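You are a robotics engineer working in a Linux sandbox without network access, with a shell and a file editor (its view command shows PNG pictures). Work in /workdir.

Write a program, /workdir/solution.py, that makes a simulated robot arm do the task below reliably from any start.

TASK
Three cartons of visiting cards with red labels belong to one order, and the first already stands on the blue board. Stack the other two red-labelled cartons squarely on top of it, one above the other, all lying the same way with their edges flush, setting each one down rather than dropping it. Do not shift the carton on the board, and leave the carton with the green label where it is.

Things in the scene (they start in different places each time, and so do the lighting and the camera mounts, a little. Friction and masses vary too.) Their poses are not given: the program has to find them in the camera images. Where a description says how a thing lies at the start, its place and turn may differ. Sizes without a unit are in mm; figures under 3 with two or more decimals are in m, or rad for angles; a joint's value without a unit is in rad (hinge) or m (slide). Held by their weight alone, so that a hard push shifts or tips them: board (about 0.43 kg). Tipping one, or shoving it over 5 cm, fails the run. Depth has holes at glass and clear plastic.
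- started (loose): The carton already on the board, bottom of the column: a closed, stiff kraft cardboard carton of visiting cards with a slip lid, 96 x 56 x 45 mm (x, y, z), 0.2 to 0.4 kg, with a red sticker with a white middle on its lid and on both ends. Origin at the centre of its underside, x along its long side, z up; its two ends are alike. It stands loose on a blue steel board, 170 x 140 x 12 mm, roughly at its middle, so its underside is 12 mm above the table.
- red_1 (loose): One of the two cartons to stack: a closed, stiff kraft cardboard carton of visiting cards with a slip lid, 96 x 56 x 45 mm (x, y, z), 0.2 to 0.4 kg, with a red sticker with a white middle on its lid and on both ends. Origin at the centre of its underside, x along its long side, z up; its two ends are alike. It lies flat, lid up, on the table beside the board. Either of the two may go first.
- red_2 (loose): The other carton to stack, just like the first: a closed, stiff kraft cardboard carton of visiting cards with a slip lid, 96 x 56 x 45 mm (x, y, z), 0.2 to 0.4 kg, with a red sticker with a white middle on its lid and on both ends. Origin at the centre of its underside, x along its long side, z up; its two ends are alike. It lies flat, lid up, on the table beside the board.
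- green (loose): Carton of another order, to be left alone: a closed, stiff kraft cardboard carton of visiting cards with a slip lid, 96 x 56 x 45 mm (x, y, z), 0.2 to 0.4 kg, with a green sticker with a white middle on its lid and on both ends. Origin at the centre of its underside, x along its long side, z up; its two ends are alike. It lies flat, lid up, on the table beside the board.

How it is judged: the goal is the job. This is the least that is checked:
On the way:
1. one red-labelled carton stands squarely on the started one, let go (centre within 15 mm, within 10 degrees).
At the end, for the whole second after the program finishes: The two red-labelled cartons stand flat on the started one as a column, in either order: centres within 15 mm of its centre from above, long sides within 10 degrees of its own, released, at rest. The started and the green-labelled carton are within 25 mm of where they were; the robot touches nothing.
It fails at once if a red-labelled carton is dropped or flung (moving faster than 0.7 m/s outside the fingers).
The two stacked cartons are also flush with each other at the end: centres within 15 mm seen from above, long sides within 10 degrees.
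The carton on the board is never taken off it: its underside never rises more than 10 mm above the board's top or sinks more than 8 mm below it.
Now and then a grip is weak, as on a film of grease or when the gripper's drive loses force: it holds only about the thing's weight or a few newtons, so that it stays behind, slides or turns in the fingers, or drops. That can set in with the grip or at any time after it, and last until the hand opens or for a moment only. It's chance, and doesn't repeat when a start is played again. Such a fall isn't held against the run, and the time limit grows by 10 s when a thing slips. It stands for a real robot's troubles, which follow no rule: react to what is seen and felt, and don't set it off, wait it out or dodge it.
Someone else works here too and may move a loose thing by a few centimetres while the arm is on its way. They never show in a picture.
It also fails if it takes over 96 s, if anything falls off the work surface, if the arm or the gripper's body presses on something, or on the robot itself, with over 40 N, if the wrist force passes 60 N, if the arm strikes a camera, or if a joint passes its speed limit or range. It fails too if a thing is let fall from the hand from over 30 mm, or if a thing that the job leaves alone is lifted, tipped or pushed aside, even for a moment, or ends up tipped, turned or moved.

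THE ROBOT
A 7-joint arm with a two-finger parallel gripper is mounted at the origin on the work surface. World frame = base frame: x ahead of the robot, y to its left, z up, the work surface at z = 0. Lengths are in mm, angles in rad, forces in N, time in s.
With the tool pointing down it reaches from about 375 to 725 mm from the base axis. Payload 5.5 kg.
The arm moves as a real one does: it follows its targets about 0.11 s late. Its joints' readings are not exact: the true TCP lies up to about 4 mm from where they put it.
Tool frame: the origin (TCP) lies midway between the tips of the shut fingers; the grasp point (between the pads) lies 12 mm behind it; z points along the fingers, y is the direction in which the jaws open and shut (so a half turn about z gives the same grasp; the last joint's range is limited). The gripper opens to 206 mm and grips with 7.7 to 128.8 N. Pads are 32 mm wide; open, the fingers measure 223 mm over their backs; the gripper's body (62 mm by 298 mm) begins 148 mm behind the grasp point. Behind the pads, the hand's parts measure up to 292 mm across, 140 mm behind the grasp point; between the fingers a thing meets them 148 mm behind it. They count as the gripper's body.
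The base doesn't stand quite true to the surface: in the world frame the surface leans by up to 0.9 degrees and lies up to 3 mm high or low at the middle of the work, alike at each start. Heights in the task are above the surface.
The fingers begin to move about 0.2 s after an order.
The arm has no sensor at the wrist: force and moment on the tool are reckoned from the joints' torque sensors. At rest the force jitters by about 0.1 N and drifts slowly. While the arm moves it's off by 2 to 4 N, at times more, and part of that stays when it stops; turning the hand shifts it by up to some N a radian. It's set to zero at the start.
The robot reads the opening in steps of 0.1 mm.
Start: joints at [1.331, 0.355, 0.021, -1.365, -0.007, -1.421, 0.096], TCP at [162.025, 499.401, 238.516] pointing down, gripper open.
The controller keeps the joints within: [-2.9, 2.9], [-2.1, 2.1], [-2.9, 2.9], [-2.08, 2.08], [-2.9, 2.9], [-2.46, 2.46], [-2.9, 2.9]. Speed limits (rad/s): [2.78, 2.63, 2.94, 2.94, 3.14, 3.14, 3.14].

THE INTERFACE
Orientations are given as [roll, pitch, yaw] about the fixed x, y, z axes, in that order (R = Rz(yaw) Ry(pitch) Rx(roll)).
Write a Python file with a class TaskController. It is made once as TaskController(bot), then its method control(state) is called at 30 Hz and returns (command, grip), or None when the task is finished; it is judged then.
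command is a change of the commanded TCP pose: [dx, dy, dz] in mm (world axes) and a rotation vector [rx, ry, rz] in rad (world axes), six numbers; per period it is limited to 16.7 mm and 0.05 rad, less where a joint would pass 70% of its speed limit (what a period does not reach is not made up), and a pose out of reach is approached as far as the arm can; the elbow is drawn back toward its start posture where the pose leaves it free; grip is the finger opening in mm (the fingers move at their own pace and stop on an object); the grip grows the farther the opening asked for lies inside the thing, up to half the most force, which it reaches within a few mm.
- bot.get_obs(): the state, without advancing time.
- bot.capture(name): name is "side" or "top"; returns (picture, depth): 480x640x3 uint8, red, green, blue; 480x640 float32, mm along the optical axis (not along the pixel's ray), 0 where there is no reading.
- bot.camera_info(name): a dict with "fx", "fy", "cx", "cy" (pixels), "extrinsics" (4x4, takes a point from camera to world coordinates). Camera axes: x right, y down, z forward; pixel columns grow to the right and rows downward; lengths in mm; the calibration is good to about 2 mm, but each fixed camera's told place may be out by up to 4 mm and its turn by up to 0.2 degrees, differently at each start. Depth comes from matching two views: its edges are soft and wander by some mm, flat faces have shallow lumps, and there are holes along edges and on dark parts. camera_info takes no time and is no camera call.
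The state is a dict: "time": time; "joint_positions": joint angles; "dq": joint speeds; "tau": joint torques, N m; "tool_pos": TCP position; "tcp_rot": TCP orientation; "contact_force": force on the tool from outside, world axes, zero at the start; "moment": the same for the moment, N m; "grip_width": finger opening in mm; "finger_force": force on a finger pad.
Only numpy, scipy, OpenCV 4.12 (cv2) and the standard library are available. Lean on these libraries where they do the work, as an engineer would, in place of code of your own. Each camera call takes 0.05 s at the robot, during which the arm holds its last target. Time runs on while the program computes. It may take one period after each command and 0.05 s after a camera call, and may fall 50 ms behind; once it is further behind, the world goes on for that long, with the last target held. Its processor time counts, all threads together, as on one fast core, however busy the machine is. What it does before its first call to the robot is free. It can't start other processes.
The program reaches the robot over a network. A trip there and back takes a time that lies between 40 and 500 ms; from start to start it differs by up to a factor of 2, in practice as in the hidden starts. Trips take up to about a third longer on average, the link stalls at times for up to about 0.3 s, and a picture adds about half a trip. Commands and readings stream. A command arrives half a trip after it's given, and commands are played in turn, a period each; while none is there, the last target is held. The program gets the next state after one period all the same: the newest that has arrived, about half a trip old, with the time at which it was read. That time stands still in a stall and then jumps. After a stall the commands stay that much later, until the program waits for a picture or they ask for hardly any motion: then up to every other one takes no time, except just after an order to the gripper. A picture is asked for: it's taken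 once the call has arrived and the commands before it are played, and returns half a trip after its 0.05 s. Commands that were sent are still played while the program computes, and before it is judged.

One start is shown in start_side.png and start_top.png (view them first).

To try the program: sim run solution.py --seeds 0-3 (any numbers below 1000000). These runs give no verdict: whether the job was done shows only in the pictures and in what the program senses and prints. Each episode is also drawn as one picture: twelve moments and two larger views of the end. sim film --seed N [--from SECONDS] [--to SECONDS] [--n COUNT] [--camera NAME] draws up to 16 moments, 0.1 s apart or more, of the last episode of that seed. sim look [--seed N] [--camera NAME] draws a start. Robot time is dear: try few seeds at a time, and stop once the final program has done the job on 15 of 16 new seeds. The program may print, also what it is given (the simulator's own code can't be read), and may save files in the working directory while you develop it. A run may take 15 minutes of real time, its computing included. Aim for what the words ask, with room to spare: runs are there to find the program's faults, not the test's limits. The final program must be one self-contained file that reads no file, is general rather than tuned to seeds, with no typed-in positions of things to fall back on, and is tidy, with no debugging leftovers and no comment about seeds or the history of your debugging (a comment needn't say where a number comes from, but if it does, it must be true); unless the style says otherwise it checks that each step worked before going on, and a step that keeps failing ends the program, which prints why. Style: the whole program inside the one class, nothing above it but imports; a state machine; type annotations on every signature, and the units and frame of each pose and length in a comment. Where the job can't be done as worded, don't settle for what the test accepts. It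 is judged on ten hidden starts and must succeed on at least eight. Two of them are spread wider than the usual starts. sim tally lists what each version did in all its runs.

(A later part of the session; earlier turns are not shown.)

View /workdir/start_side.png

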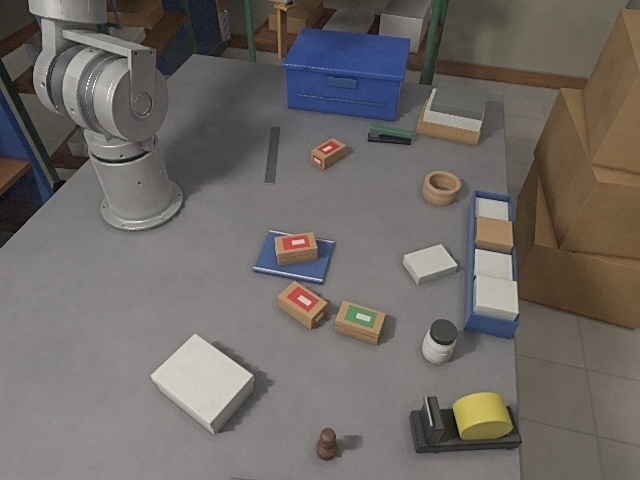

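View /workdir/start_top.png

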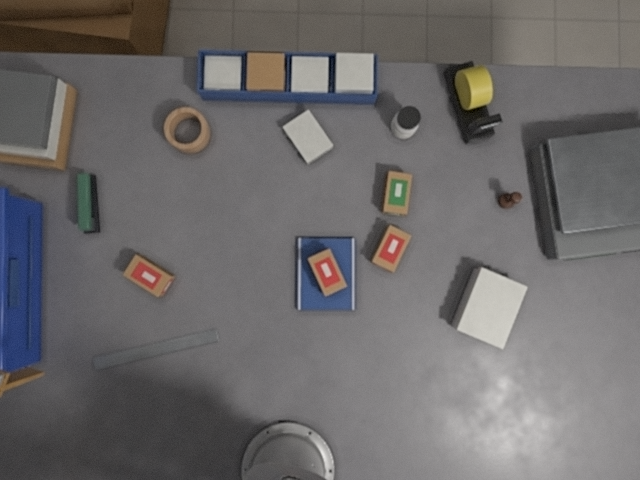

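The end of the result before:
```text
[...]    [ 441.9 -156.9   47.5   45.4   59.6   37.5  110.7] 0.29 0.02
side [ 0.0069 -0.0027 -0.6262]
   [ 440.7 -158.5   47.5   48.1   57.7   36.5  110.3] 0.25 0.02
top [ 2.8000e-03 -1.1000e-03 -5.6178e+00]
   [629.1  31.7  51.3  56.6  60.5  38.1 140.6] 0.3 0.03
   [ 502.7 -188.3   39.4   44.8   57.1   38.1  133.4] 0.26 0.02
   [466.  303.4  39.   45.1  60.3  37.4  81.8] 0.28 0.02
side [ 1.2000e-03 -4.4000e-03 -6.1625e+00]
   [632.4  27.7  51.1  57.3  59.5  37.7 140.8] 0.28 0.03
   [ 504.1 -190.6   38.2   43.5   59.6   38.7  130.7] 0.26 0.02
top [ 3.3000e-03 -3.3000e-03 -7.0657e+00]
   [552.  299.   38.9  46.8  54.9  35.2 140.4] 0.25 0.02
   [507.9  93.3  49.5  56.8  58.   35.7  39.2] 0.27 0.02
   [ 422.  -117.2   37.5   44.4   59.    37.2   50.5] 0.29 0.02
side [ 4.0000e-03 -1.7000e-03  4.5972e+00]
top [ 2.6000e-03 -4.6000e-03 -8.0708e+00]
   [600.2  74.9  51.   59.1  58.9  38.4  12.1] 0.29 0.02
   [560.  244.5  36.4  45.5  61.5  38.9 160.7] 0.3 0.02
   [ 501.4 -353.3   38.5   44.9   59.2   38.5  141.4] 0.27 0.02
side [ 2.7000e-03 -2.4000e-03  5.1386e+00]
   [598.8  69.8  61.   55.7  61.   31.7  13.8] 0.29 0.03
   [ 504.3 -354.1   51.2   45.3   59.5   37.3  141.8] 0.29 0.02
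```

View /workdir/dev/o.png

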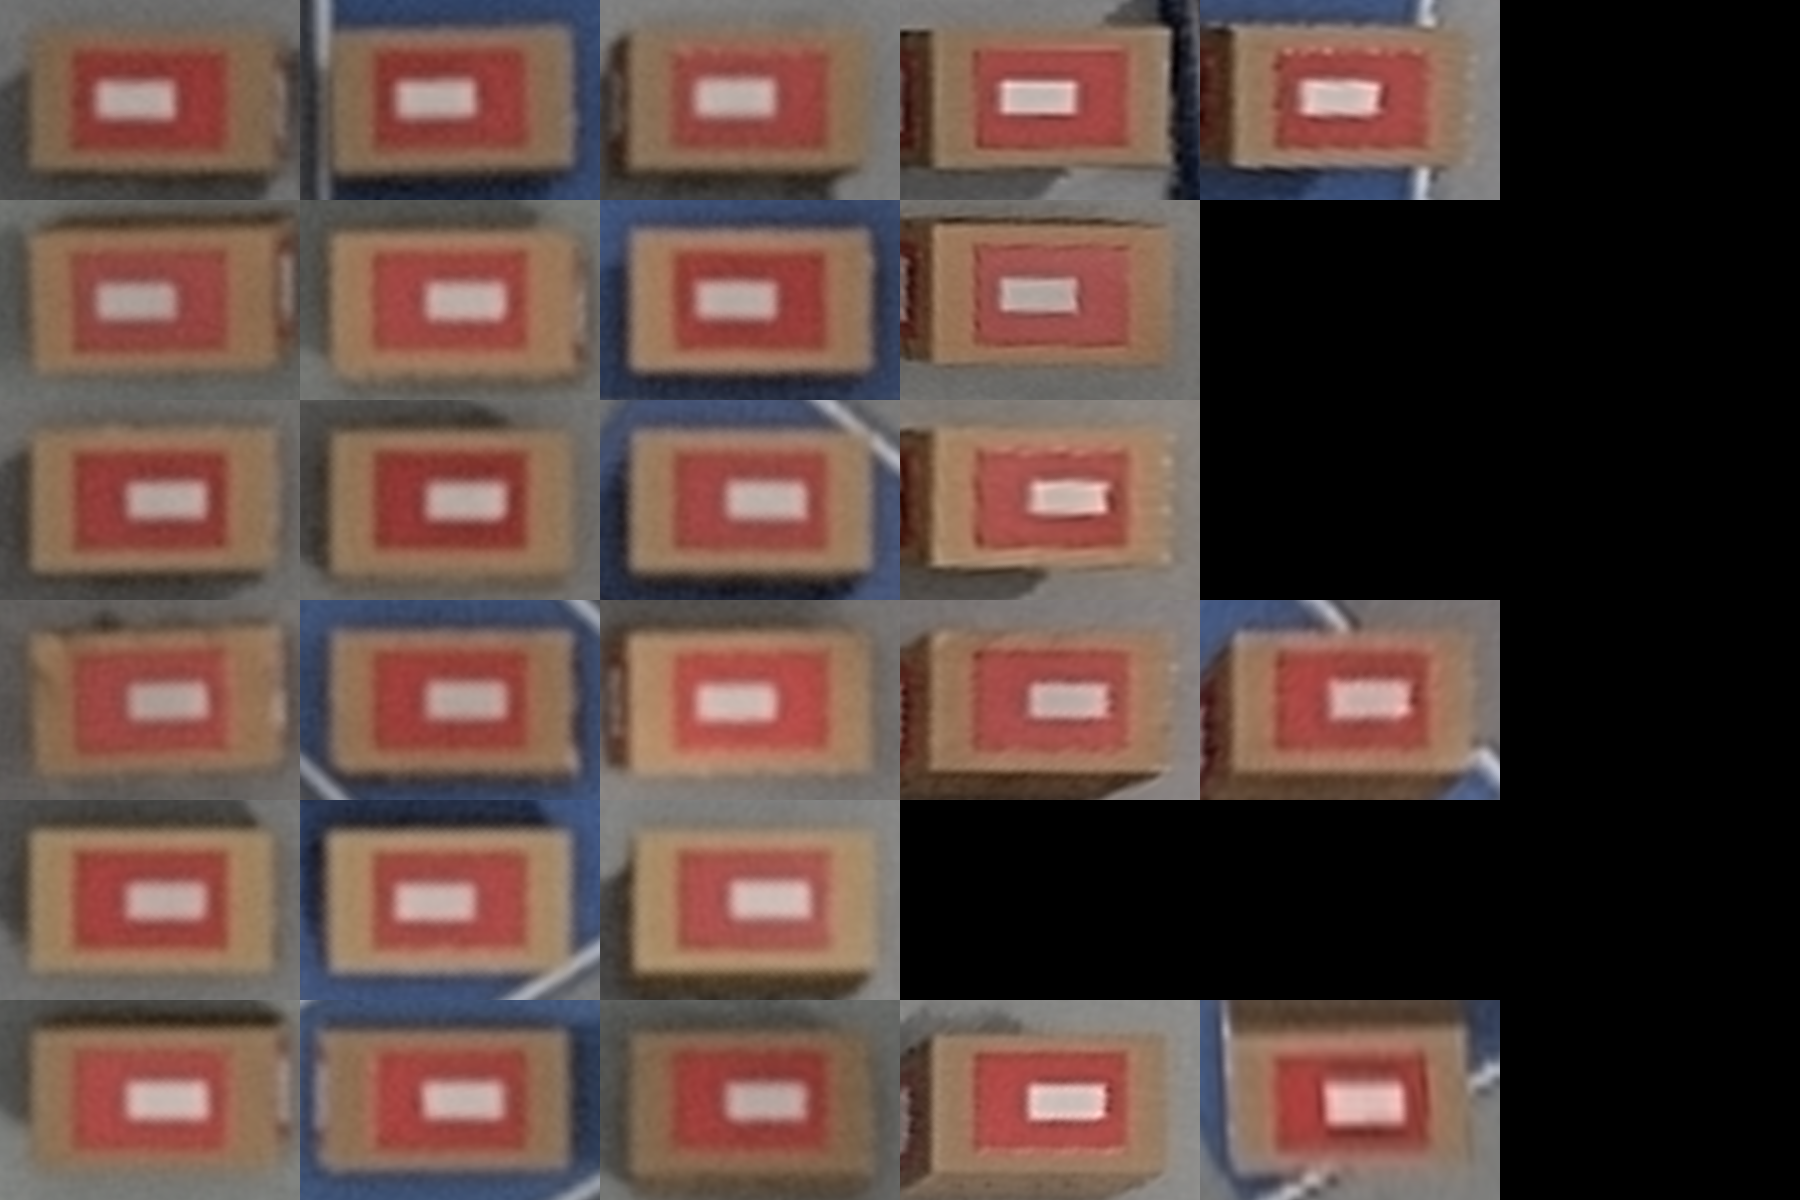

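```bash
cd /workdir; cat > dev/exp.py <<'E'
import numpy as np, pickle, cv2
from scipy.spatial.transform import Rotation as R
class TaskController:
    def __init__(s, bot):
        s.bot=bot; s.g=s.run(); s.grip=206; s.log=[]; s.pics=[]
    def control(s, st):
        s.st=st
        c=next(s.g,None)
        if c is None:
            pickle.dump((s.log,s.pics),open('/workdir/dev/exp.pkl','wb')); return None
        s.log.append((st,s.p.copy(),s.grip))
        return c,s.grip
    def move(s,p,yaw,T):
        p=np.array(p,float);n=int(T*30);d=p-s.p;dy=yaw-s.yaw;t=np.linspace(0,1,n+1);u=np.diff(3*t**2-2*t**3)
        for k in u:
            s.p=s.p+d*k; yield [*(d*k),0,0,dy*k]
        s.yaw=yaw
    def wait(s,T):
        for _ in range(int(T*30)): yield [0]*6
    def snap(s,l):
        s.pics.append((l,{c:(s.bot.capture(c),s.bot.camera_info(c)) for c in('top','side')}))
        st=s.st;print(l,round(st['time'],2),(st['tool_pos']-s.p).round(2),st['tcp_rot'].round(3),st['joint_positions'].round(2),st['contact_force'].round(1),st['grip_width'],st['finger_force'])
    def run(s):
        s.p=s.st['tool_pos'].copy();s.yaw=s.st['tcp_rot'][2]
        s.snap('start');s.grip=110
        a=np.radians(81.8);b=np.radians(140.7-180)
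        yield from s.move([466,303,160],a,2); yield from s.move([466,303,75],a,1); yield from s.wait(.7); s.snap('hover')
        yield from s.move([466,303,14],a,2); yield from s.wait(.7); s.snap('down')
        s.grip=40; yield from s.wait(1.5); s.snap('shut')
        yield from s.move([466,303,100],a,1); yield from s.wait(.7); s.snap('lift')
        yield from s.move([630,110,100],b,2); yield from s.wait(.7); s.snap('near')
        yield from s.move([630,30,80],b,1); yield from s.wait(.7); s.snap('over')
        f0=s.st['contact_force'][2]
        while s.st['contact_force'][2]-f0<12 and s.p[2]>60:
            s.p[2]-=.13; yield [0,0,-.13,0,0,0]
        yield from s.wait(.7); s.snap('touch')
        s.grip=100; yield from s.wait(1.2); s.snap('open')
        yield from s.move([630,30,150],b,1); yield from s.wait(.7); s.snap('up')
        a=np.radians(132-180)
        yield from s.move([503,-189,150],a,1.5);yield from s.move([503,-189,75],a,1); yield from s.wait(.7); s.snap('hover2')
        yield from s.move([503,-189,75],0,1); yield from s.wait(.7); s.snap('hover3')
        yield from s.move([503,-189,75],1.57,2); yield from s.wait(.7); s.snap('hover4')
E
sim run dev/exp.py --seeds 1; cat > dev/ve.py <<'E'
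import pickle,numpy as np,cv2
log,pics=pickle.load(open('dev/exp.pkl','rb'))
for c in('top','side'):
    I=[cv2.putText(p[c][0][0].copy(),l,(5,20),0,.7,(255,255,0),2) for l,p in pics[1:]]
    cv2.imwrite(f'dev/e_{c}.png',np.vstack([np.hstack(I[i:i+3]) for i in range(0,12,3)])[...,::-1])
import matplotlib; matplotlib.use('Agg'); import matplotlib.pyplot as P
t=[l[0]['time'] for l in log];f,a=P.subplots(4,figsize=(18,12),sharex=True)
a[0].plot(t,[l[0]['contact_force'] for l in log]);a[1].plot(t,[[l[0]['tool_pos'][2],l[1][2]] for l in log]);a[2].plot(t,[[l[0]['grip_width'],l[2],l[0]['finger_force']] for l in log]);a[3].plot(t,[l[0]['moment'] for l in log]);P.savefig('dev/e.png')
E
python3 dev/ve.py
```

```text
seed 1: ran (34.44 s, 0.05 s of it while the program computed)
  peaks (forces smoothed over 0.04 s; joint_speed as a share of its limit): {'wrist_N': 28.01, 'joint_speed': 0.36}
  printed:
    start 0.0 [0. 0. 0.] [-3.142e+00  1.000e-03  1.257e+00] [ 1.33  0.36  0.02 -1.37 -0.01 -1.42  0.1 ] [0. 0. 0.] 205.547 0.0
    hover 4.13 [-0.08  0.81 -0.56] [-3.14   0.     1.428] [ 0.68  0.55 -0.03 -1.53  0.02 -1.06 -0.78] [ 1.2  2.  -0.4] 109.996 0.0
    down 7.42 [0.15 0.53 0.32] [-3.141 -0.     1.428] [ 0.68  0.62 -0.02 -1.6   0.02 -0.92 -0.78] [1.2 1.5 1.3] 109.996 0.0
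    shut 9.43 [-0.07  0.46  0.05] [-3.141  0.     1.428] [ 0.67  0.62 -0.02 -1.6   0.01 -0.92 -0.78] [-8.9 -1.4 26. ] 55.64 64.37636017799377
    lift 11.68 [0.93 0.99 1.03] [ 3.140e+00 -1.000e-03  1.428e+00] [ 0.67  0.52 -0.01 -1.51  0.   -1.11 -0.77] [ 1.2  0.3 -4.6] 55.64 64.40061807632446
    near 14.93 [-1.54  0.33  0.04] [ 3.139e+00  2.000e-03 -6.590e-01] [ 0.35  0.75 -0.2  -1.14  0.14 -1.27  0.82] [-5.6  3.3 -3.4] 55.64 64.40014958381653
    over 17.18 [0.93 0.6  1.68] [-3.14e+00 -1.00e-03 -6.57e-01] [ 0.16  0.71 -0.08 -1.24  0.05 -1.19  0.74] [-7.9  4.9 14.9] 55.64 64.40088629722595
    touch 19.01 [1.66 0.13 2.76] [-3.14e+00 -3.00e-03 -6.57e-01] [ 0.13  0.69 -0.02 -1.26  0.01 -1.18  0.77] [-8.6  3.5 28.3] 55.64 64.40516352653503
    open 20.77 [0.17 0.37 0.44] [-3.142 -0.    -0.66 ] [ 0.11  0.68  0.02 -1.28 -0.01 -1.18  0.79] [-5.3  1.6  0.8] 100.045 0.0
    up 23.06 [1.48 0.57 1.08] [-3.14e+00 -2.00e-03 -6.60e-01] [ 0.09  0.62  0.07 -1.18 -0.04 -1.34  0.81] [-5.5  3.3  0.3] 100.045 0.0
    hover2 26.8 [ 0.52  1.46 -0.46] [-3.14e+00  2.00e-03 -8.12e-01] [-0.24  0.52 -0.05 -1.59  0.03 -1.03  0.51] [-4.9  2.1  0.4] 100.045 0.0
    hover3 29.21 [ 0.52 -0.76  2.14] [ 3.139e+00 -3.000e-03  2.600e-02] [-0.34  0.48  0.09 -1.64 -0.05 -1.02 -0.25] [-2.8  1.3 -1.3] 100.045 0.0
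    hover4 32.45 [0.19 0.24 1.93] [3.141e+00 1.000e-03 1.597e+00] [-0.43  0.46  0.22 -1.68 -0.11 -1.02 -1.77] [ 0.   2.1 -0. ] 100.045 0.0
seed 1 drawn, picture: /workdir/pics/film_7_1.png
1 run
Traceback (most recent call last):
  File "/workdir/dev/ve.py", line 6, in <module>
    import matplotlib; matplotlib.use('Agg'); import matplotlib.pyplot as P
    ^^^^^^^^^^^^^^^^^
ModuleNotFoundError: No module named 'matplotlib'
```

View /workdir/dev/e_side.png

View /workdir/dev/e_top.png

```bash
cd /workdir; python3 -c "
import pickle,numpy as np
np.set_printoptions(suppress=True,linewidth=200)
log,_=pickle.load(open('dev/exp.pkl','rb'))
for i,(s,p,g) in enumerate(log):
    t=s['time']
    if (6.4<t<11.8 or 15.8<t<21) and i%2==0: print(round(t,2),round(p[2],1),(s['tool_pos']-p).round(1),s['contact_force'].round(1),s['moment'].round(2),g,s['grip_width'],round(s['finger_force'],1),abs(s['dq']).max().round(3))
"
```

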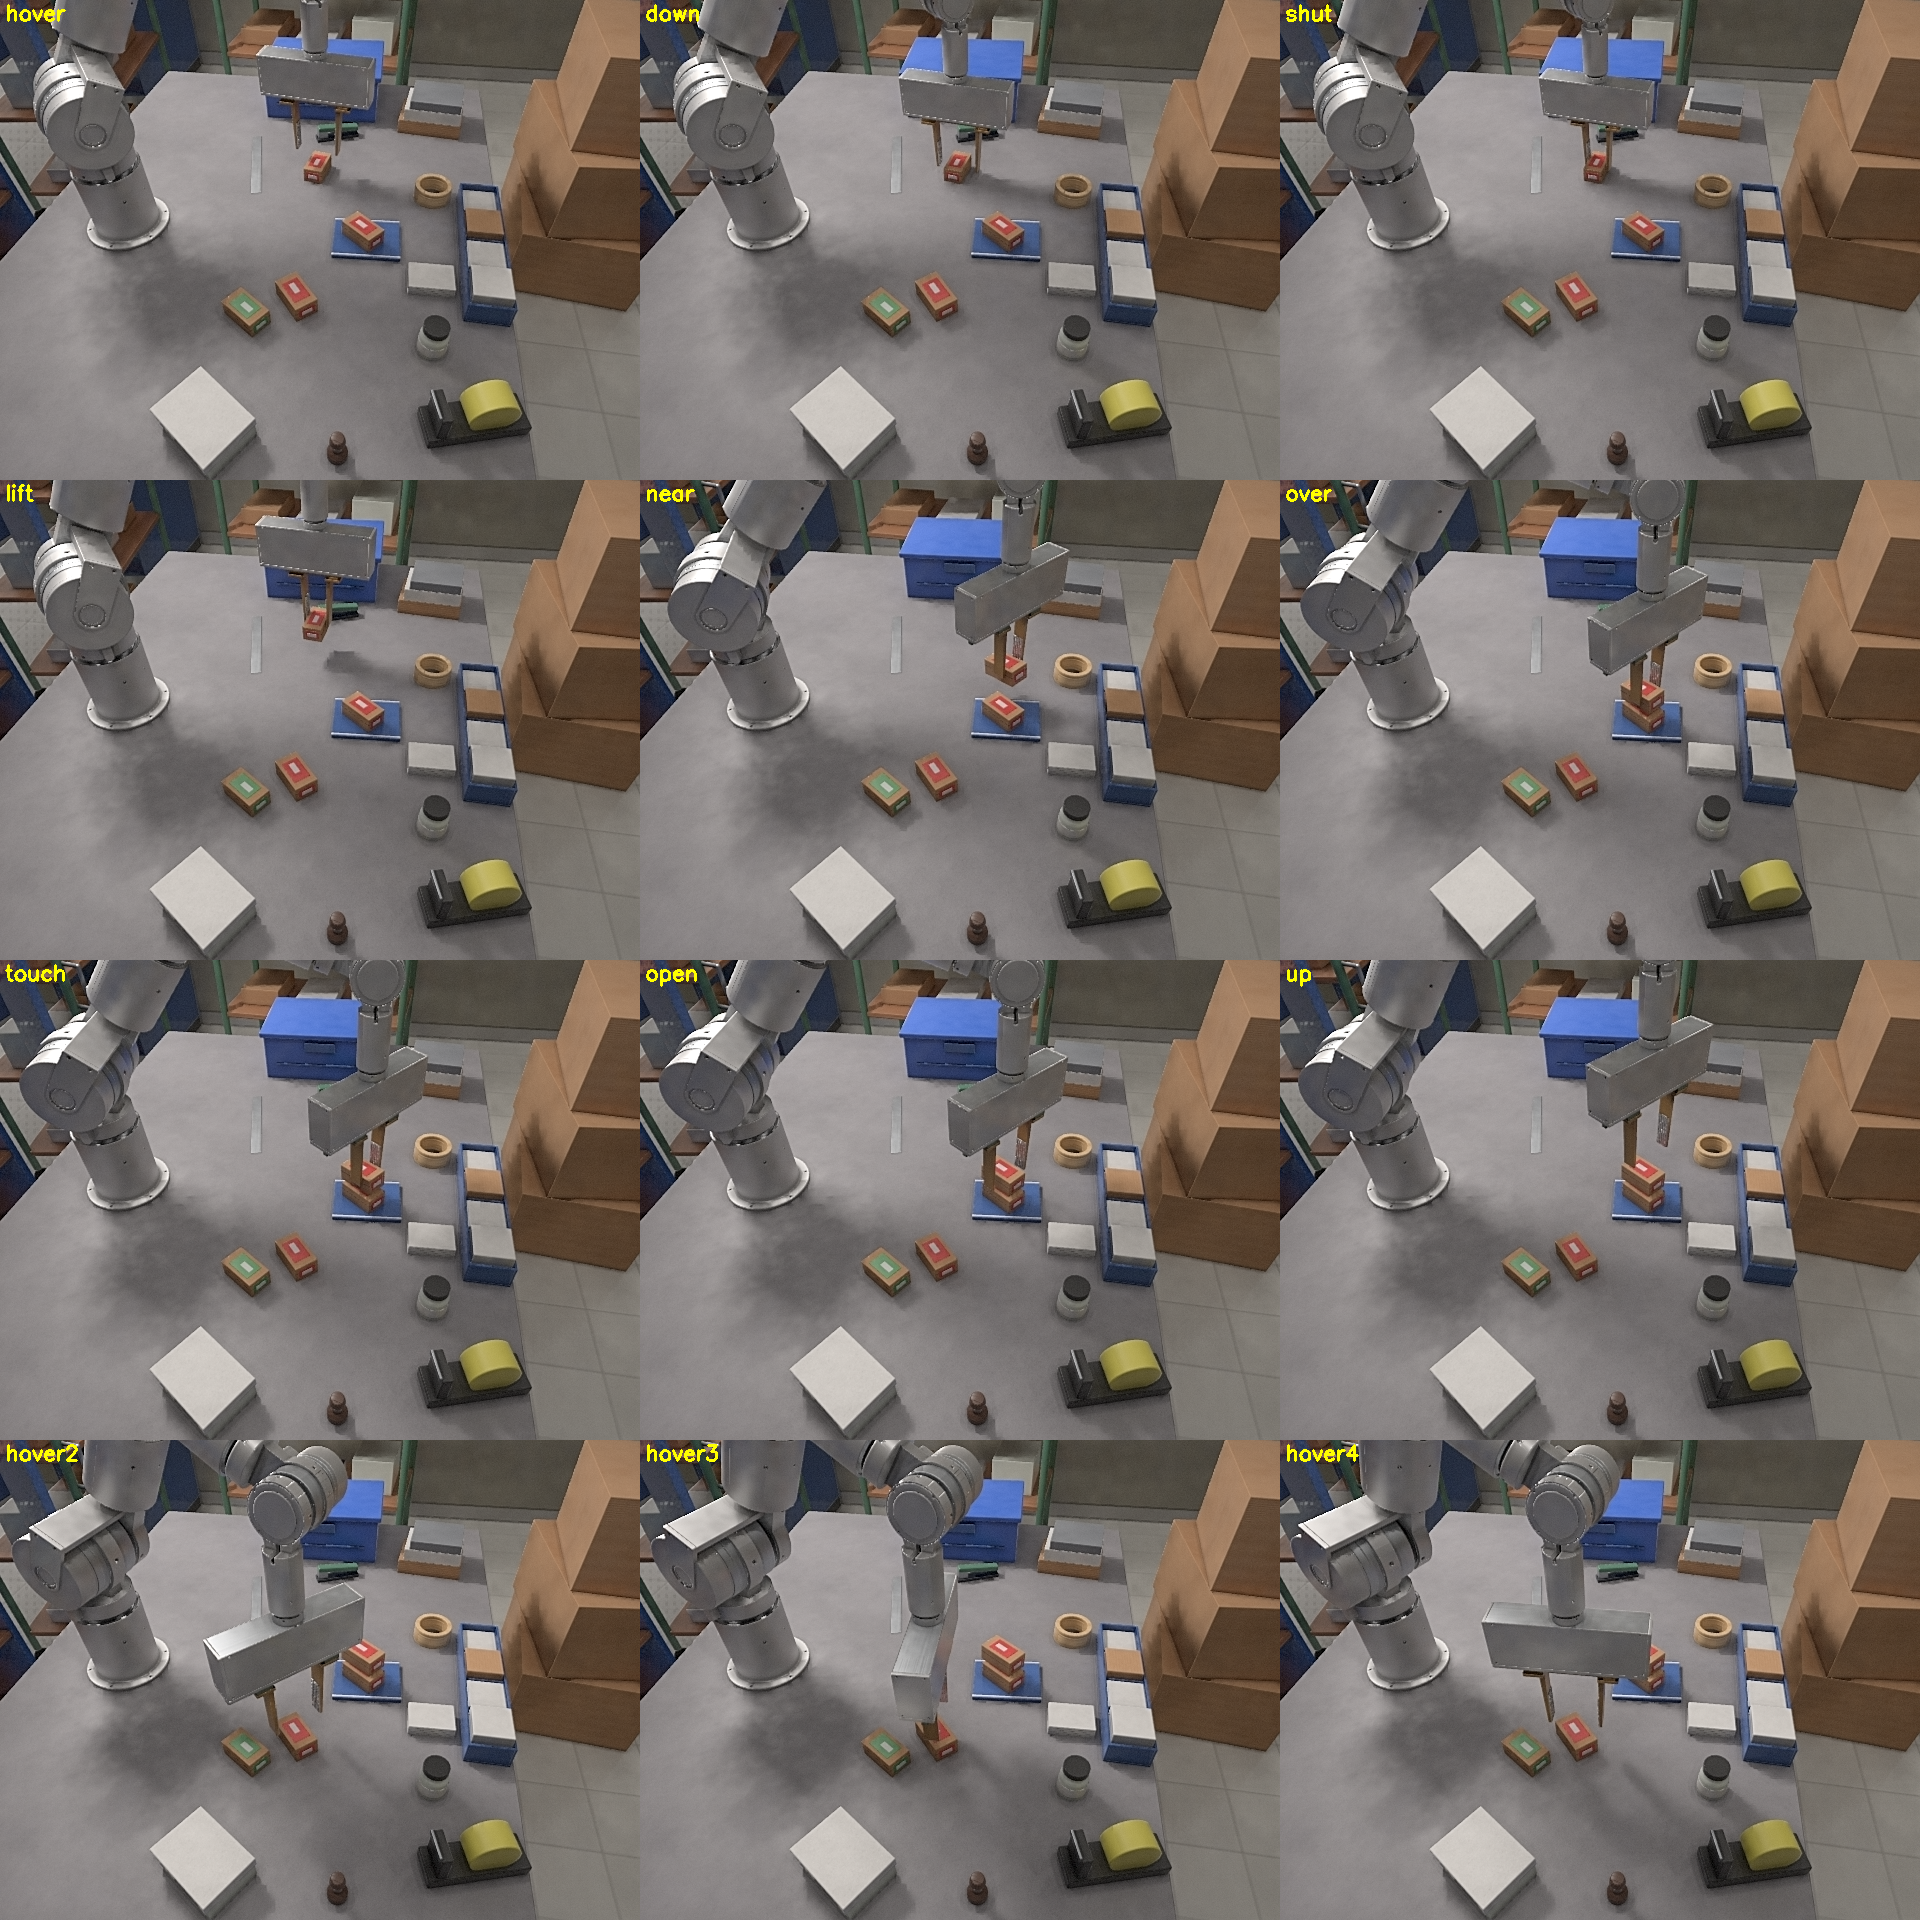

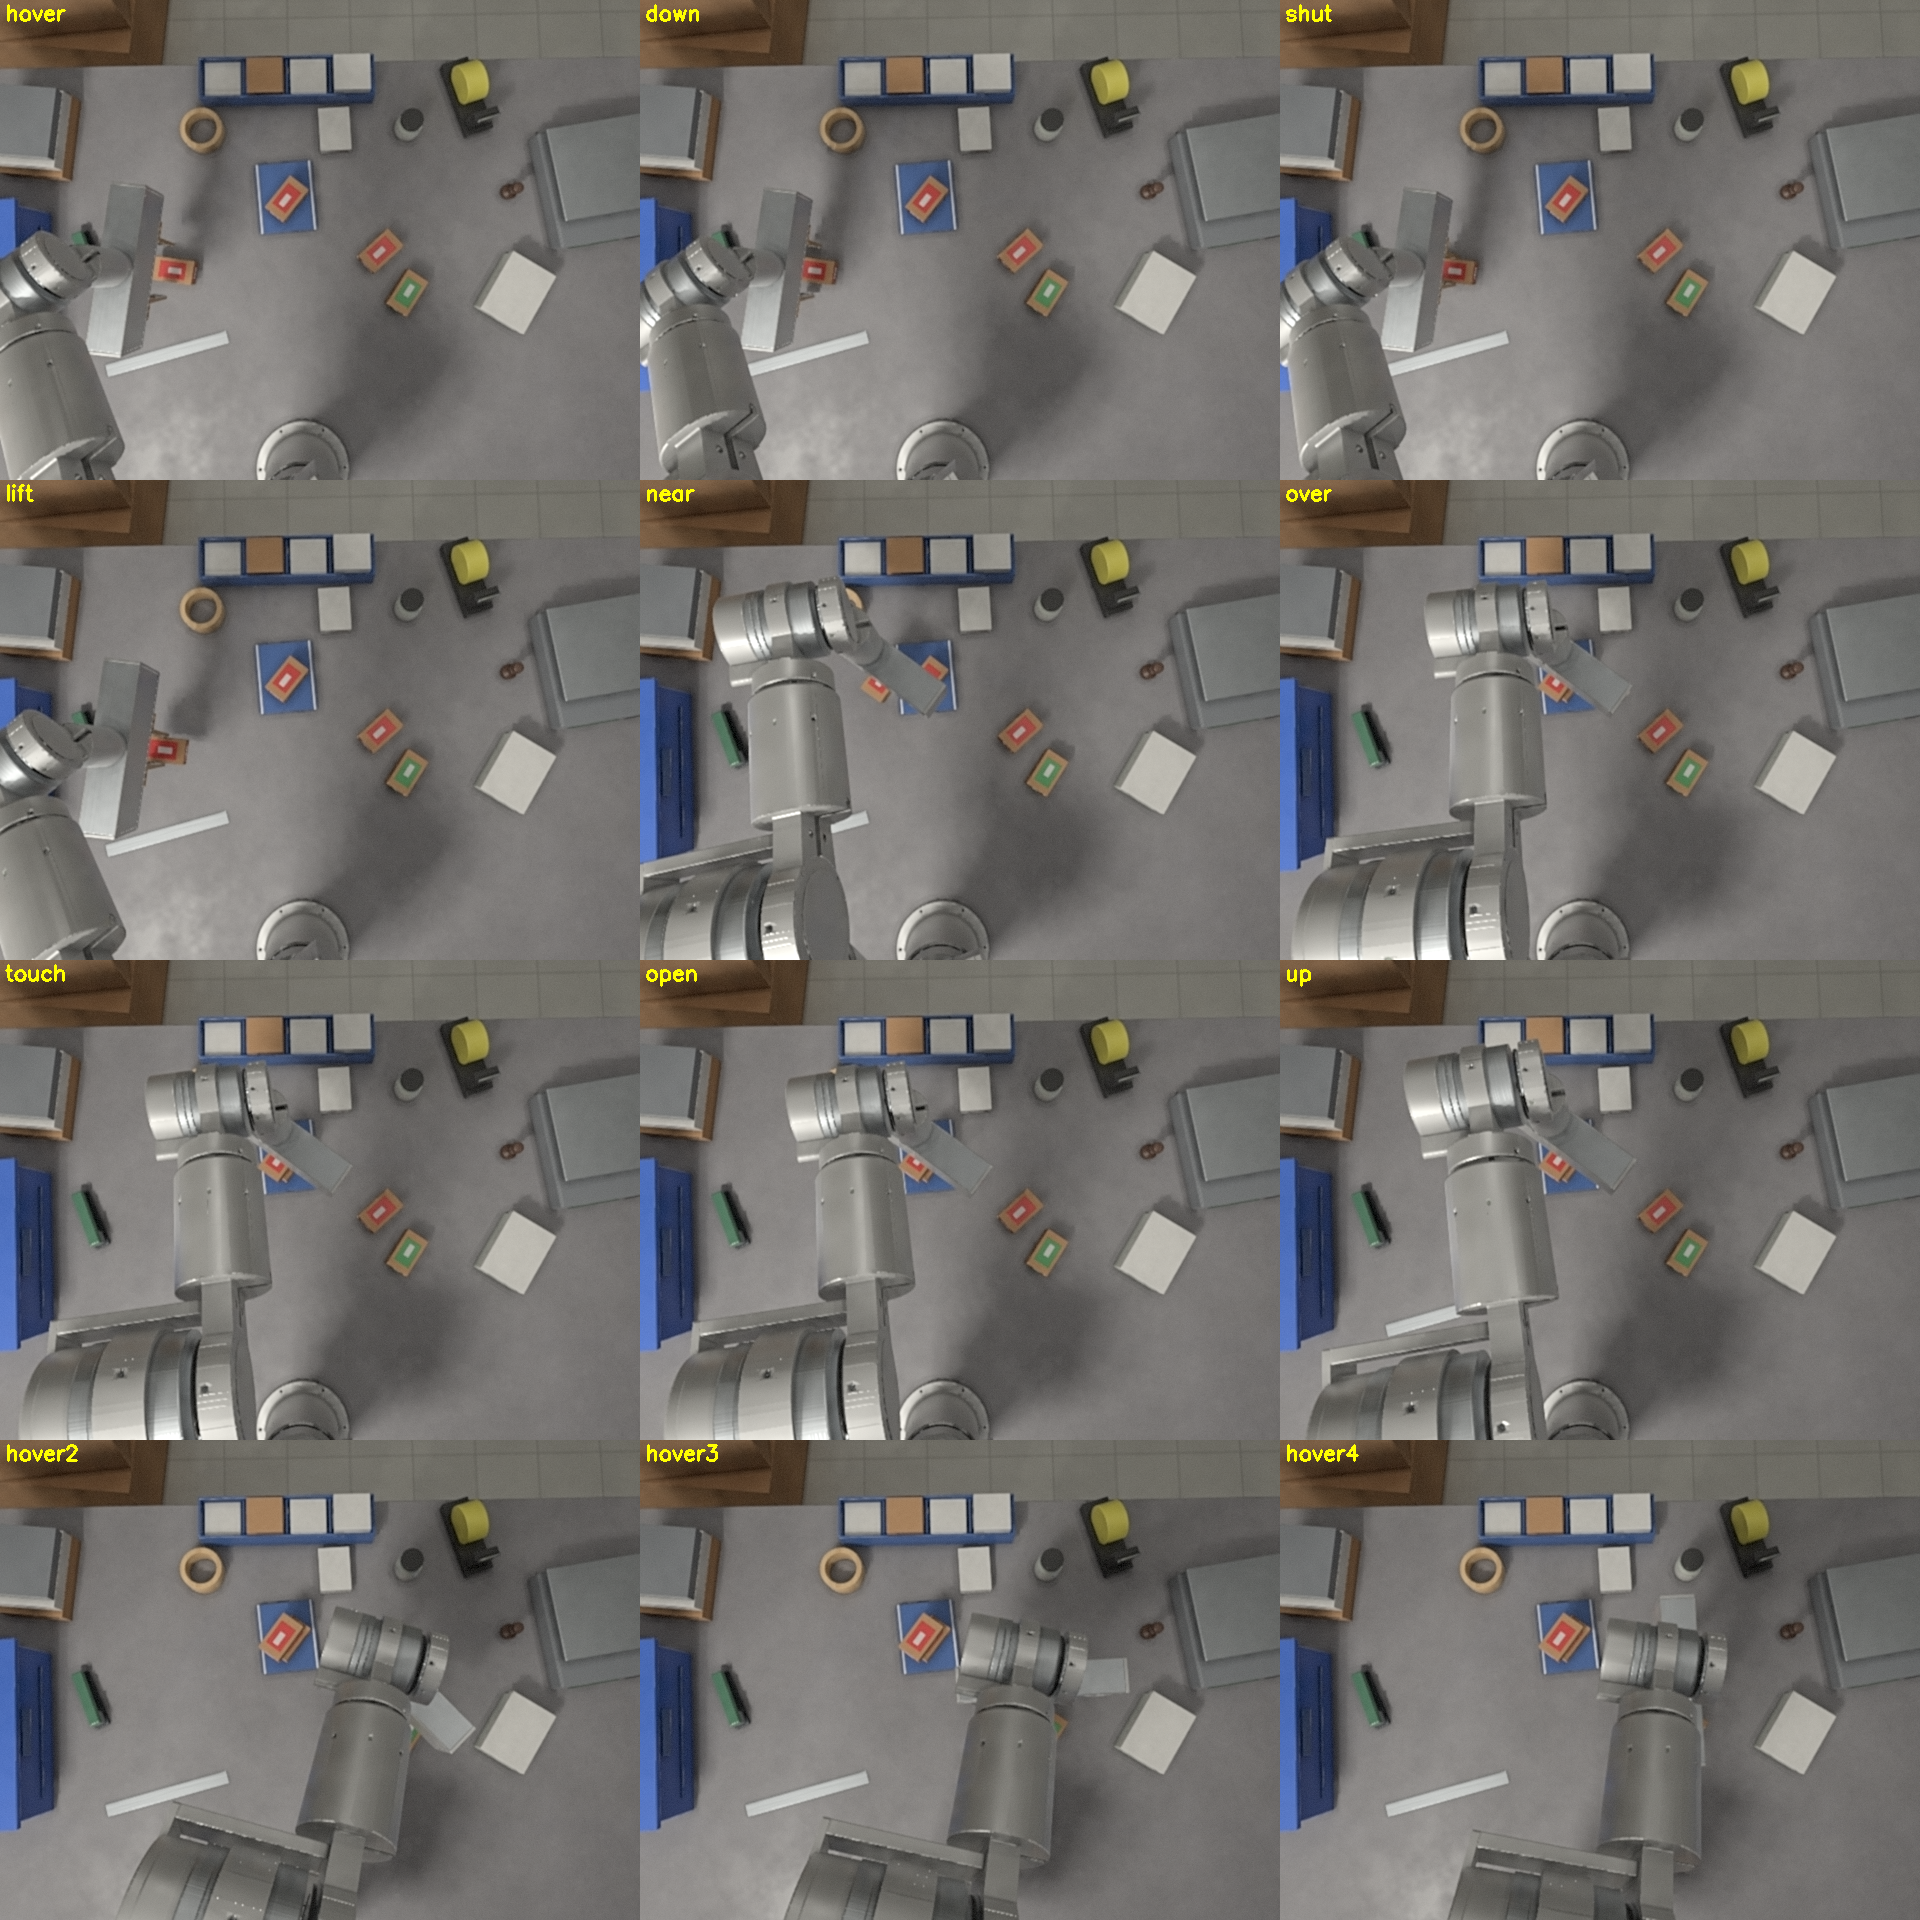

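```text
6.42 17.0 [0.2 0.2 9.5] [-0.8  1.8  1. ] [ 0.13 -0.02  0.13] 110 109.996 0.0 0.084
6.49 15.7 [0.2 0.2 8.3] [0.2 1.2 0.7] [ 0.1  -0.04  0.02] 110 109.996 0.0 0.079
6.56 14.8 [0.2 0.2 7.1] [0.7 1.8 0.7] [ 0.1  -0.04  0.01] 110 109.996 0.0 0.07
6.59 14.2 [0.2 0.2 6.6] [0.8 1.6 0.8] [ 0.11 -0.06 -0.01] 110 109.996 0.0 0.066
6.69 14.0 [0.2 0.2 4.2] [0.7 1.8 1.4] [ 0.16 -0.07  0.  ] 110 109.996 0.0 0.053
6.75 14.0 [0.2 0.2 2.9] [0.7 1.6 1.1] [ 0.14 -0.06  0.01] 110 109.996 0.0 0.043
6.83 14.0 [0.2 0.2 1.7] [0.9 1.9 1.2] [ 0.15 -0.07 -0.  ] 110 109.996 0.0 0.032
6.89 14.0 [0.2 0.2 0.9] [1.  1.8 1. ] [ 0.14 -0.06 -0.01] 110 109.996 0.0 0.019
6.96 14.0 [0.2 0.2 0.5] [1.3 2.  1.2] [ 0.16 -0.08 -0.03] 110 109.996 0.0 0.008
7.02 14.0 [0.2 0.3 0.4] [1.5 1.9 1.5] [ 0.16 -0.08 -0.05] 110 109.996 0.0 0.003
7.08 14.0 [0.2 0.3 0.4] [1.4 1.8 1.3] [ 0.15 -0.08 -0.04] 110 109.996 0.0 0.002
7.12 14.0 [0.2 0.4 0.4] [1.4 1.7 1.4] [ 0.14 -0.08 -0.04] 110 109.996 0.0 0.002
7.21 14.0 [0.2 0.4 0.4] [1.3 1.6 1.4] [ 0.15 -0.08 -0.04] 110 109.996 0.0 0.002
7.27 14.0 [0.2 0.4 0.3] [1.3 1.7 1.3] [ 0.15 -0.08 -0.04] 110 109.996 0.0 0.002
7.33 14.0 [0.2 0.5 0.3] [1.3 1.7 1.3] [ 0.14 -0.07 -0.04] 110 109.996 0.0 0.001
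7.42 14.0 [0.1 0.5 0.3] [1.2 1.5 1.3] [ 0.14 -0.08 -0.03] 40 109.996 0.0 0.002
8.02 14.0 [-0.3  0.4  0.1] [1.6 1.6 1.3] [ 0.15 -0.09 -0.06] 40 109.996 0.0 0.001
8.07 14.0 [-0.3  0.4  0.1] [1.6 1.7 1.3] [ 0.15 -0.09 -0.07] 40 109.996 0.0 0.001
8.15 14.0 [-0.1  0.2  0.1] [1.6 1.8 1.3] [ 0.15 -0.1  -0.05] 40 109.996 0.0 0.008
8.22 14.0 [-0.1  0.2  0.1] [1.6 1.7 1.3] [ 0.15 -0.09 -0.05] 40 109.996 0.0 0.001
8.28 14.0 [-0.1  0.2  0.1] [1.5 1.8 1.2] [ 0.15 -0.09 -0.06] 40 109.996 0.0 0.001
8.35 14.0 [-0.1  0.2  0.1] [1.6 1.7 1.2] [ 0.15 -0.1  -0.06] 40 104.432 0.0 0.001
8.42 14.0 [-0.1  0.1  0.1] [1.6 1.7 1.3] [ 0.14 -0.1  -0.06] 40 90.30799999999999 0.0 0.001
8.49 14.0 [-0.1  0.2  0.1] [1.8 1.5 1.3] [ 0.14 -0.11 -0.06] 40 71.904 0.0 0.004
8.55 14.0 [-0.1  0.4  0.1] [5.1 1.7 2.7] [ 0.21 -0.6  -0.06] 40 57.138 0.2 0.01
8.6 14.0 [-0.1  0.5  0.1] [-2.3  0.5 11.4] [-0.24  1.01 -0.03] 40 55.64 64.4 0.005
8.64 14.0 [-0.1  0.4  0.1] [-4.   0.4 14.3] [-0.2   1.48 -0.02] 40 55.64 64.4 0.004
8.72 14.0 [-0.1  0.5  0.1] [-5.4  0.5 17.3] [-0.2   1.89 -0.  ] 40 55.64 64.4 0.001
8.78 14.0 [-0.1  0.4  0.1] [-5.7  0.2 18.1] [-0.26  1.96  0.  ] 40 55.64 64.4 0.001
8.88 14.0 [-0.1  0.5  0.1] [-6.2 -0.1 19.8] [-0.37  2.08  0.01] 40 55.64 64.4 0.001
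8.95 14.0 [-0.1  0.4  0.1] [-6.5 -0.3 20.8] [-0.44  2.18  0.01] 40 55.64 64.4 0.001
9.02 14.0 [-0.1  0.4  0.1] [-6.9 -0.6 21.9] [-0.52  2.28  0.02] 40 55.64 64.4 0.001
9.08 14.0 [-0.1  0.5  0.1] [-5.5 -0.3 21.2] [-0.42  1.89  0.01] 40 55.64 64.4 0.001
9.16 14.0 [-0.1  0.5  0.1] [-6.1 -0.6 22.9] [-0.49  2.04  0.02] 40 55.64 64.4 0.002
9.2 14.0 [-0.1  0.5  0.1] [-7.7  0.2 23.7] [-0.26  2.52 -0.03] 40 55.64 64.4 0.003
9.26 14.0 [-0.1  0.5  0. ] [-8.2 -0.8 25. ] [-0.56  2.69 -0.03] 40 55.64 64.4 0.002
9.34 14.0 [-0.1  0.5  0.1] [-8.7 -1.2 25.5] [-0.67  2.82 -0.03] 40 55.64 64.4 0.001
9.41 14.0 [-0.1  0.5  0. ] [-8.8 -1.3 25.9] [-0.74  2.86 -0.04] 40 55.64 64.4 0.001
10.01 15.1 [-0.   0.5 -1. ] [-7.1 -1.2 24. ] [-0.66  2.39 -0.12] 40 55.64 64.4 0.001
10.07 18.2 [-0.   0.5 -4.1] [-7.1 -1.3 24. ] [-0.66  2.4  -0.12] 40 55.64 64.4 0.001
10.14 22.9 [-0.   0.5 -8.9] [-7.1 -1.3 24. ] [-0.66  2.4  -0.11] 40 55.64 64.4 0.001
10.22 29.1 [ -0.    0.5 -15. ] [-7.  -1.2 23.9] [-0.66  2.4  -0.11] 40 55.64 64.4 0.002
10.28 36.3 [ -0.    0.5 -22.2] [-5.9 -1.2 18.7] [-0.61  1.93 -0.11] 40 55.64 64.4 0.006
10.31 44.3 [  0.1   0.5 -30.1] [ 1.7  2.1 -2.8] [ 0.23 -0.12 -0.04] 40 55.64 64.4 0.012
10.42 52.7 [ -2.2  -1.4 -35.4] [ 1.4  1.4 -5. ] [ 0.04 -0.01 -0.07] 40 55.64 64.4 0.221
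10.47 61.3 [ -3.5  -2.3 -39. ] [ 1.1  1.5 -5. ] [-0.01  0.08 -0.08] 40 55.64 64.4 0.246
10.53 69.7 [ -2.8  -1.9 -40.4] [ 0.4  2.  -5.1] [-0.    0.06  0.03] 40 55.64 64.4 0.256
10.62 77.7 [ -0.3  -0.2 -36.4] [ 2.   1.2 -4.6] [-0.03 -0.04 -0.08] 40 55.64 64.4 0.259
10.68 84.9 [  0.9   0.7 -35.4] [ 1.4  1.1 -4.3] [-0.   -0.05 -0.04] 40 55.64 64.4 0.286
10.73 91.1 [  1.1   1.  -33.6] [ 1.8  0.8 -4.2] [-0.02 -0.03 -0.1 ] 40 55.64 64.4 0.305
10.82 95.8 [  0.8   0.9 -27.7] [ 1.3  0.9 -3.4] [-0.07  0.06 -0.1 ] 40 55.64 64.4 0.28
10.88 98.9 [  1.    1.1 -24.2] [ 2.4  1.6 -3.5] [ 0.03 -0.06 -0.12] 40 55.64 64.4 0.231
10.93 100.0 [  0.9   1.  -20.3] [ 1.8  1.2 -4.8] [-0.07  0.   -0.07] 40 55.64 64.4 0.245
11.02 100.0 [  0.3   0.5 -11.8] [ 1.6  1.4 -3.5] [-0.11  0.05 -0.09] 40 55.854 25.4 0.221
11.08 100.0 [ 0.4  0.6 -6.2] [ 1.   1.6 -4.2] [-0.06  0.07 -0.06] 40 55.64 64.4 0.168
11.15 100.0 [ 0.8  0.9 -1.9] [ 1.6  1.  -4.1] [-0.09  0.02 -0.08] 40 55.64 64.4 0.11
11.21 100.0 [1.1 1.1 0.4] [ 1.2  0.8 -3.3] [-0.06  0.02 -0.06] 40 55.64 64.4 0.053
11.24 100.0 [1.1 1.1 1. ] [ 1.1  0.7 -3.8] [-0.06  0.   -0.05] 40 55.64 64.4 0.026
11.35 100.0 [0.8 0.9 1.1] [ 1.1  0.4 -4.8] [-0.09  0.04 -0.07] 40 55.64 64.4 0.005
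11.42 100.0 [0.8 0.9 1.1] [ 1.2  0.5 -4.6] [-0.07  0.01 -0.07] 40 55.64 64.4 0.003
11.48 100.0 [0.9 0.9 1.1] [ 1.2  0.4 -4.6] [-0.08  0.03 -0.07] 40 55.64 64.4 0.003
11.55 100.0 [0.9 1.  1.1] [ 1.3  0.5 -4.6] [-0.07  0.02 -0.07] 40 55.64 64.4 0.003
11.6 100.0 [0.9 1.  1. ] [ 1.2  0.5 -4.6] [-0.07  0.02 -0.08] 40 55.64 64.4 0.004
11.68 100.0 [0.8 1.2 1. ] [ 1.2  0.3 -4.6] [-0.08  0.02 -0.07] 40 55.64 64.4 0.004
15.84 93.0 [ 0.9 26.5  7.4] [-6.   3.3 -3.7] [ 0.19  0.17 -0.27] 40 55.64 64.4 0.065
15.89 91.0 [ 1.1 32.8  8.9] [-6.2  4.  -3.7] [ 0.24  0.15 -0.28] 40 55.64 64.4 0.104
15.95 89.0 [ 0.8 38.2  9.8] [-6.   4.4 -3.3] [ 0.28  0.13 -0.25] 40 55.64 64.4 0.146
16.02 87.0 [ 0.3 41.3 10.2] [-6.4  4.3 -2.3] [ 0.19  0.12 -0.28] 40 55.64 64.4 0.18
16.12 85.2 [-0.2 37.9  9.5] [-5.3  3.  -2.9] [ 0.12  0.11 -0.21] 40 55.64 64.4 0.211
16.17 83.5 [-0.2 38.4  9.8] [-5.4  3.4 -2.7] [ 0.08  0.11 -0.2 ] 40 55.64 64.4 0.218
16.25 82.1 [-0.1 33.5  8.9] [-5.7  3.5 -2.7] [ 0.05  0.09 -0.2 ] 40 55.64 64.4 0.221
16.3 81.0 [-0.  31.7  8.6] [-5.3  3.9 -2.9] [ 0.08  0.1  -0.17] 40 55.64 64.4 0.218
16.35 80.3 [ 0.  28.6  7.8] [-5.2  2.6 -3.1] [ 0.05  0.1  -0.21] 40 55.64 64.4 0.213
16.43 80.0 [-0.  20.4  5.6] [-5.   2.5 -2.6] [-0.01  0.08 -0.2 ] 40 55.64 64.4 0.197
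16.5 80.0 [-0.  13.7  3.9] [-5.2  2.8 -3.3] [ 0.03  0.11 -0.18] 40 55.64 64.4 0.177
16.57 80.0 [-0.1  8.   2.4] [-5.5  2.7 -3.3] [-0.    0.11 -0.2 ] 40 55.64 64.4 0.152
16.63 80.0 [0.  4.2 1.5] [-6.5  8.5 16. ] [ 2.03  1.08 -0.23] 40 55.64 64.4 0.116
16.71 80.0 [0.5 1.6 1.5] [-8.   8.2 17.3] [ 1.97  1.46 -0.25] 40 55.64 64.4 0.076
16.77 80.0 [0.9 0.5 1.6] [-7.8  7.3 14.6] [ 1.71  1.39 -0.24] 40 55.64 64.4 0.065
16.82 80.0 [0.9 0.4 1.6] [-8.1  7.5 14.5] [ 1.75  1.41 -0.27] 40 55.64 64.4 0.066
16.92 80.0 [0.9 0.6 1.7] [-7.8  5.5 14.9] [ 1.02  1.35 -0.23] 40 55.64 64.4 0.062
16.98 80.0 [0.9 0.6 1.7] [-7.8  5.  14.8] [ 0.9   1.34 -0.22] 40 55.64 64.4 0.061
17.05 80.0 [0.9 0.6 1.7] [-7.8  4.9 14.8] [ 0.87  1.33 -0.22] 40 55.64 64.4 0.059
17.11 80.0 [0.9 0.6 1.7] [-7.9  4.9 14.9] [ 0.87  1.33 -0.22] 40 55.64 64.4 0.058
17.18 79.9 [0.9 0.6 1.8] [-7.9  4.9 14.9] [ 0.88  1.33 -0.22] 40 55.64 64.4 0.057
17.83 79.6 [0.9 0.6 2.1] [-7.8  4.9 14.3] [ 0.82  1.3  -0.21] 40 55.64 64.4 0.001
17.91 79.4 [0.9 0.6 2.3] [-7.7  4.9 14.3] [ 0.82  1.31 -0.22] 40 55.64 64.4 0.001
17.98 79.1 [0.9 0.6 2.6] [-7.8  4.9 14.3] [ 0.82  1.3  -0.21] 40 55.64 64.4 0.001
18.04 78.8 [0.9 0.6 2.8] [-7.8  6.1 15.8] [ 1.24  1.34 -0.24] 40 55.64 64.4 0.02
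18.09 78.6 [1.  0.5 3. ] [-8.6  5.5 18.9] [ 1.14  1.74 -0.21] 40 55.64 64.4 0.042
18.18 78.3 [1.  0.6 3.1] [-8.8  4.7 22.7] [ 0.98  1.94 -0.19] 40 55.64 64.4 0.053
18.21 78.1 [1.1 0.6 3.3] [-9.   4.6 23.7] [ 0.96  2.02 -0.19] 40 55.64 64.4 0.051
18.31 77.9 [1.1 0.5 3.3] [-9.4  4.7 26.9] [ 1.12  2.28 -0.19] 40 55.64 64.4 0.046
18.36 77.9 [1.2 0.5 3.3] [-8.5  4.2 25.4] [ 0.88  1.85 -0.2 ] 40 55.64 64.4 0.043
18.43 77.9 [1.3 0.4 3.1] [-8.2  4.  26.3] [ 0.82  1.76 -0.21] 40 55.64 64.4 0.043
18.51 77.9 [1.5 0.2 2.9] [-9.1  4.1 29. ] [ 0.96  2.12 -0.22] 40 55.64 64.4 0.042
18.57 77.9 [1.7 0.1 2.7] [-8.5  3.9 28.6] [ 0.91  1.91 -0.23] 40 55.64 64.4 0.041
18.63 77.9 [1.7 0.1 2.7] [-8.5  3.8 29. ] [ 0.87  1.96 -0.22] 40 55.64 64.4 0.041
18.71 77.9 [1.6 0.1 2.8] [-8.7  3.6 28. ] [ 0.82  1.96 -0.21] 40 55.64 64.4 0.04
18.76 77.9 [1.7 0.1 2.8] [-8.6  3.5 28.1] [ 0.82  1.95 -0.21] 40 55.64 64.4 0.04
18.82 77.9 [1.7 0.1 2.8] [-8.5  3.6 28.3] [ 0.83  1.95 -0.21] 40 55.64 64.4 0.039
18.91 77.9 [1.7 0.1 2.8] [-8.6  3.6 28.1] [ 0.83  1.96 -0.21] 40 55.64 64.4 0.037
18.98 77.9 [1.6 0.1 2.7] [-8.6  3.5 28.2] [ 0.82  1.96 -0.21] 40 55.64 64.4 0.036
19.62 77.9 [1.6 0.1 2.8] [-8.4  3.4 27.8] [ 0.79  1.95 -0.2 ] 100 55.64 64.4 0.0
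19.68 77.9 [1.6 0.1 2.8] [-8.5  3.4 27.8] [ 0.79  1.94 -0.21] 100 55.64 64.4 0.001
19.74 77.9 [1.6 0.1 2.8] [-8.5  3.3 27.9] [ 0.8   1.95 -0.2 ] 100 55.64 64.4 0.001
19.82 77.9 [1.6 0.1 2.8] [-8.9  3.5 28. ] [ 0.81  2.06 -0.19] 100 55.64 64.4 0.013
19.88 77.9 [1.7 0.1 2.7] [-8.4  3.7 28.9] [ 0.99  1.98 -0.22] 100 55.64 64.4 0.027
19.94 77.9 [1.7 0.1 2.6] [-5.6  2.5  1.6] [ 0.05  0.08 -0.27] 100 56.495999999999995 0.0 0.036
19.99 77.9 [1.8 0.4 2.1] [-5.7  2.4  0.2] [ 0.05  0.09 -0.29] 100 64.307 0.0 0.039
20.07 77.9 [0.8 0.5 1.1] [-5.9  2.   0.8] [ 0.06  0.11 -0.28] 100 83.353 0.0 0.032
20.13 77.9 [0.3 0.5 0.6] [-5.6  2.2  0.5] [ 0.05  0.13 -0.25] 100 94.80199999999999 0.0 0.022
20.21 77.9 [0.1 0.4 0.3] [-5.5  2.1  0.8] [ 0.03  0.1  -0.27] 100 98.975 0.0 0.019
20.27 77.9 [0.1 0.2 0.2] [-5.5  2.1  0.5] [ 0.03  0.12 -0.27] 100 99.72399999999999 0.0 0.024
20.34 77.9 [0.1 0.2 0.2] [-5.4  2.2  0.5] [ 0.04  0.11 -0.27] 100 99.938 0.0 0.028
20.41 77.9 [0.1 0.3 0.3] [-5.4  2.2  0.5] [ 0.06  0.11 -0.26] 100 99.938 0.0 0.028
20.48 77.9 [0.  0.4 0.4] [-5.3  2.1  0.4] [ 0.06  0.12 -0.26] 100 100.045 0.0 0.027
20.54 77.9 [0.2 0.4 0.4] [-5.2  2.   0.6] [ 0.05  0.1  -0.25] 100 100.045 0.0 0.025
20.59 77.9 [0.3 0.4 0.5] [-5.1  1.8  0.6] [ 0.04  0.1  -0.26] 100 100.045 0.0 0.024
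20.68 77.9 [0.2 0.4 0.5] [-5.2  1.7  0.6] [ 0.04  0.1  -0.27] 100 100.045 0.0 0.023
20.74 77.9 [0.2 0.4 0.4] [-5.3  1.7  0.7] [ 0.03  0.1  -0.28] 100 100.045 0.0 0.023
```

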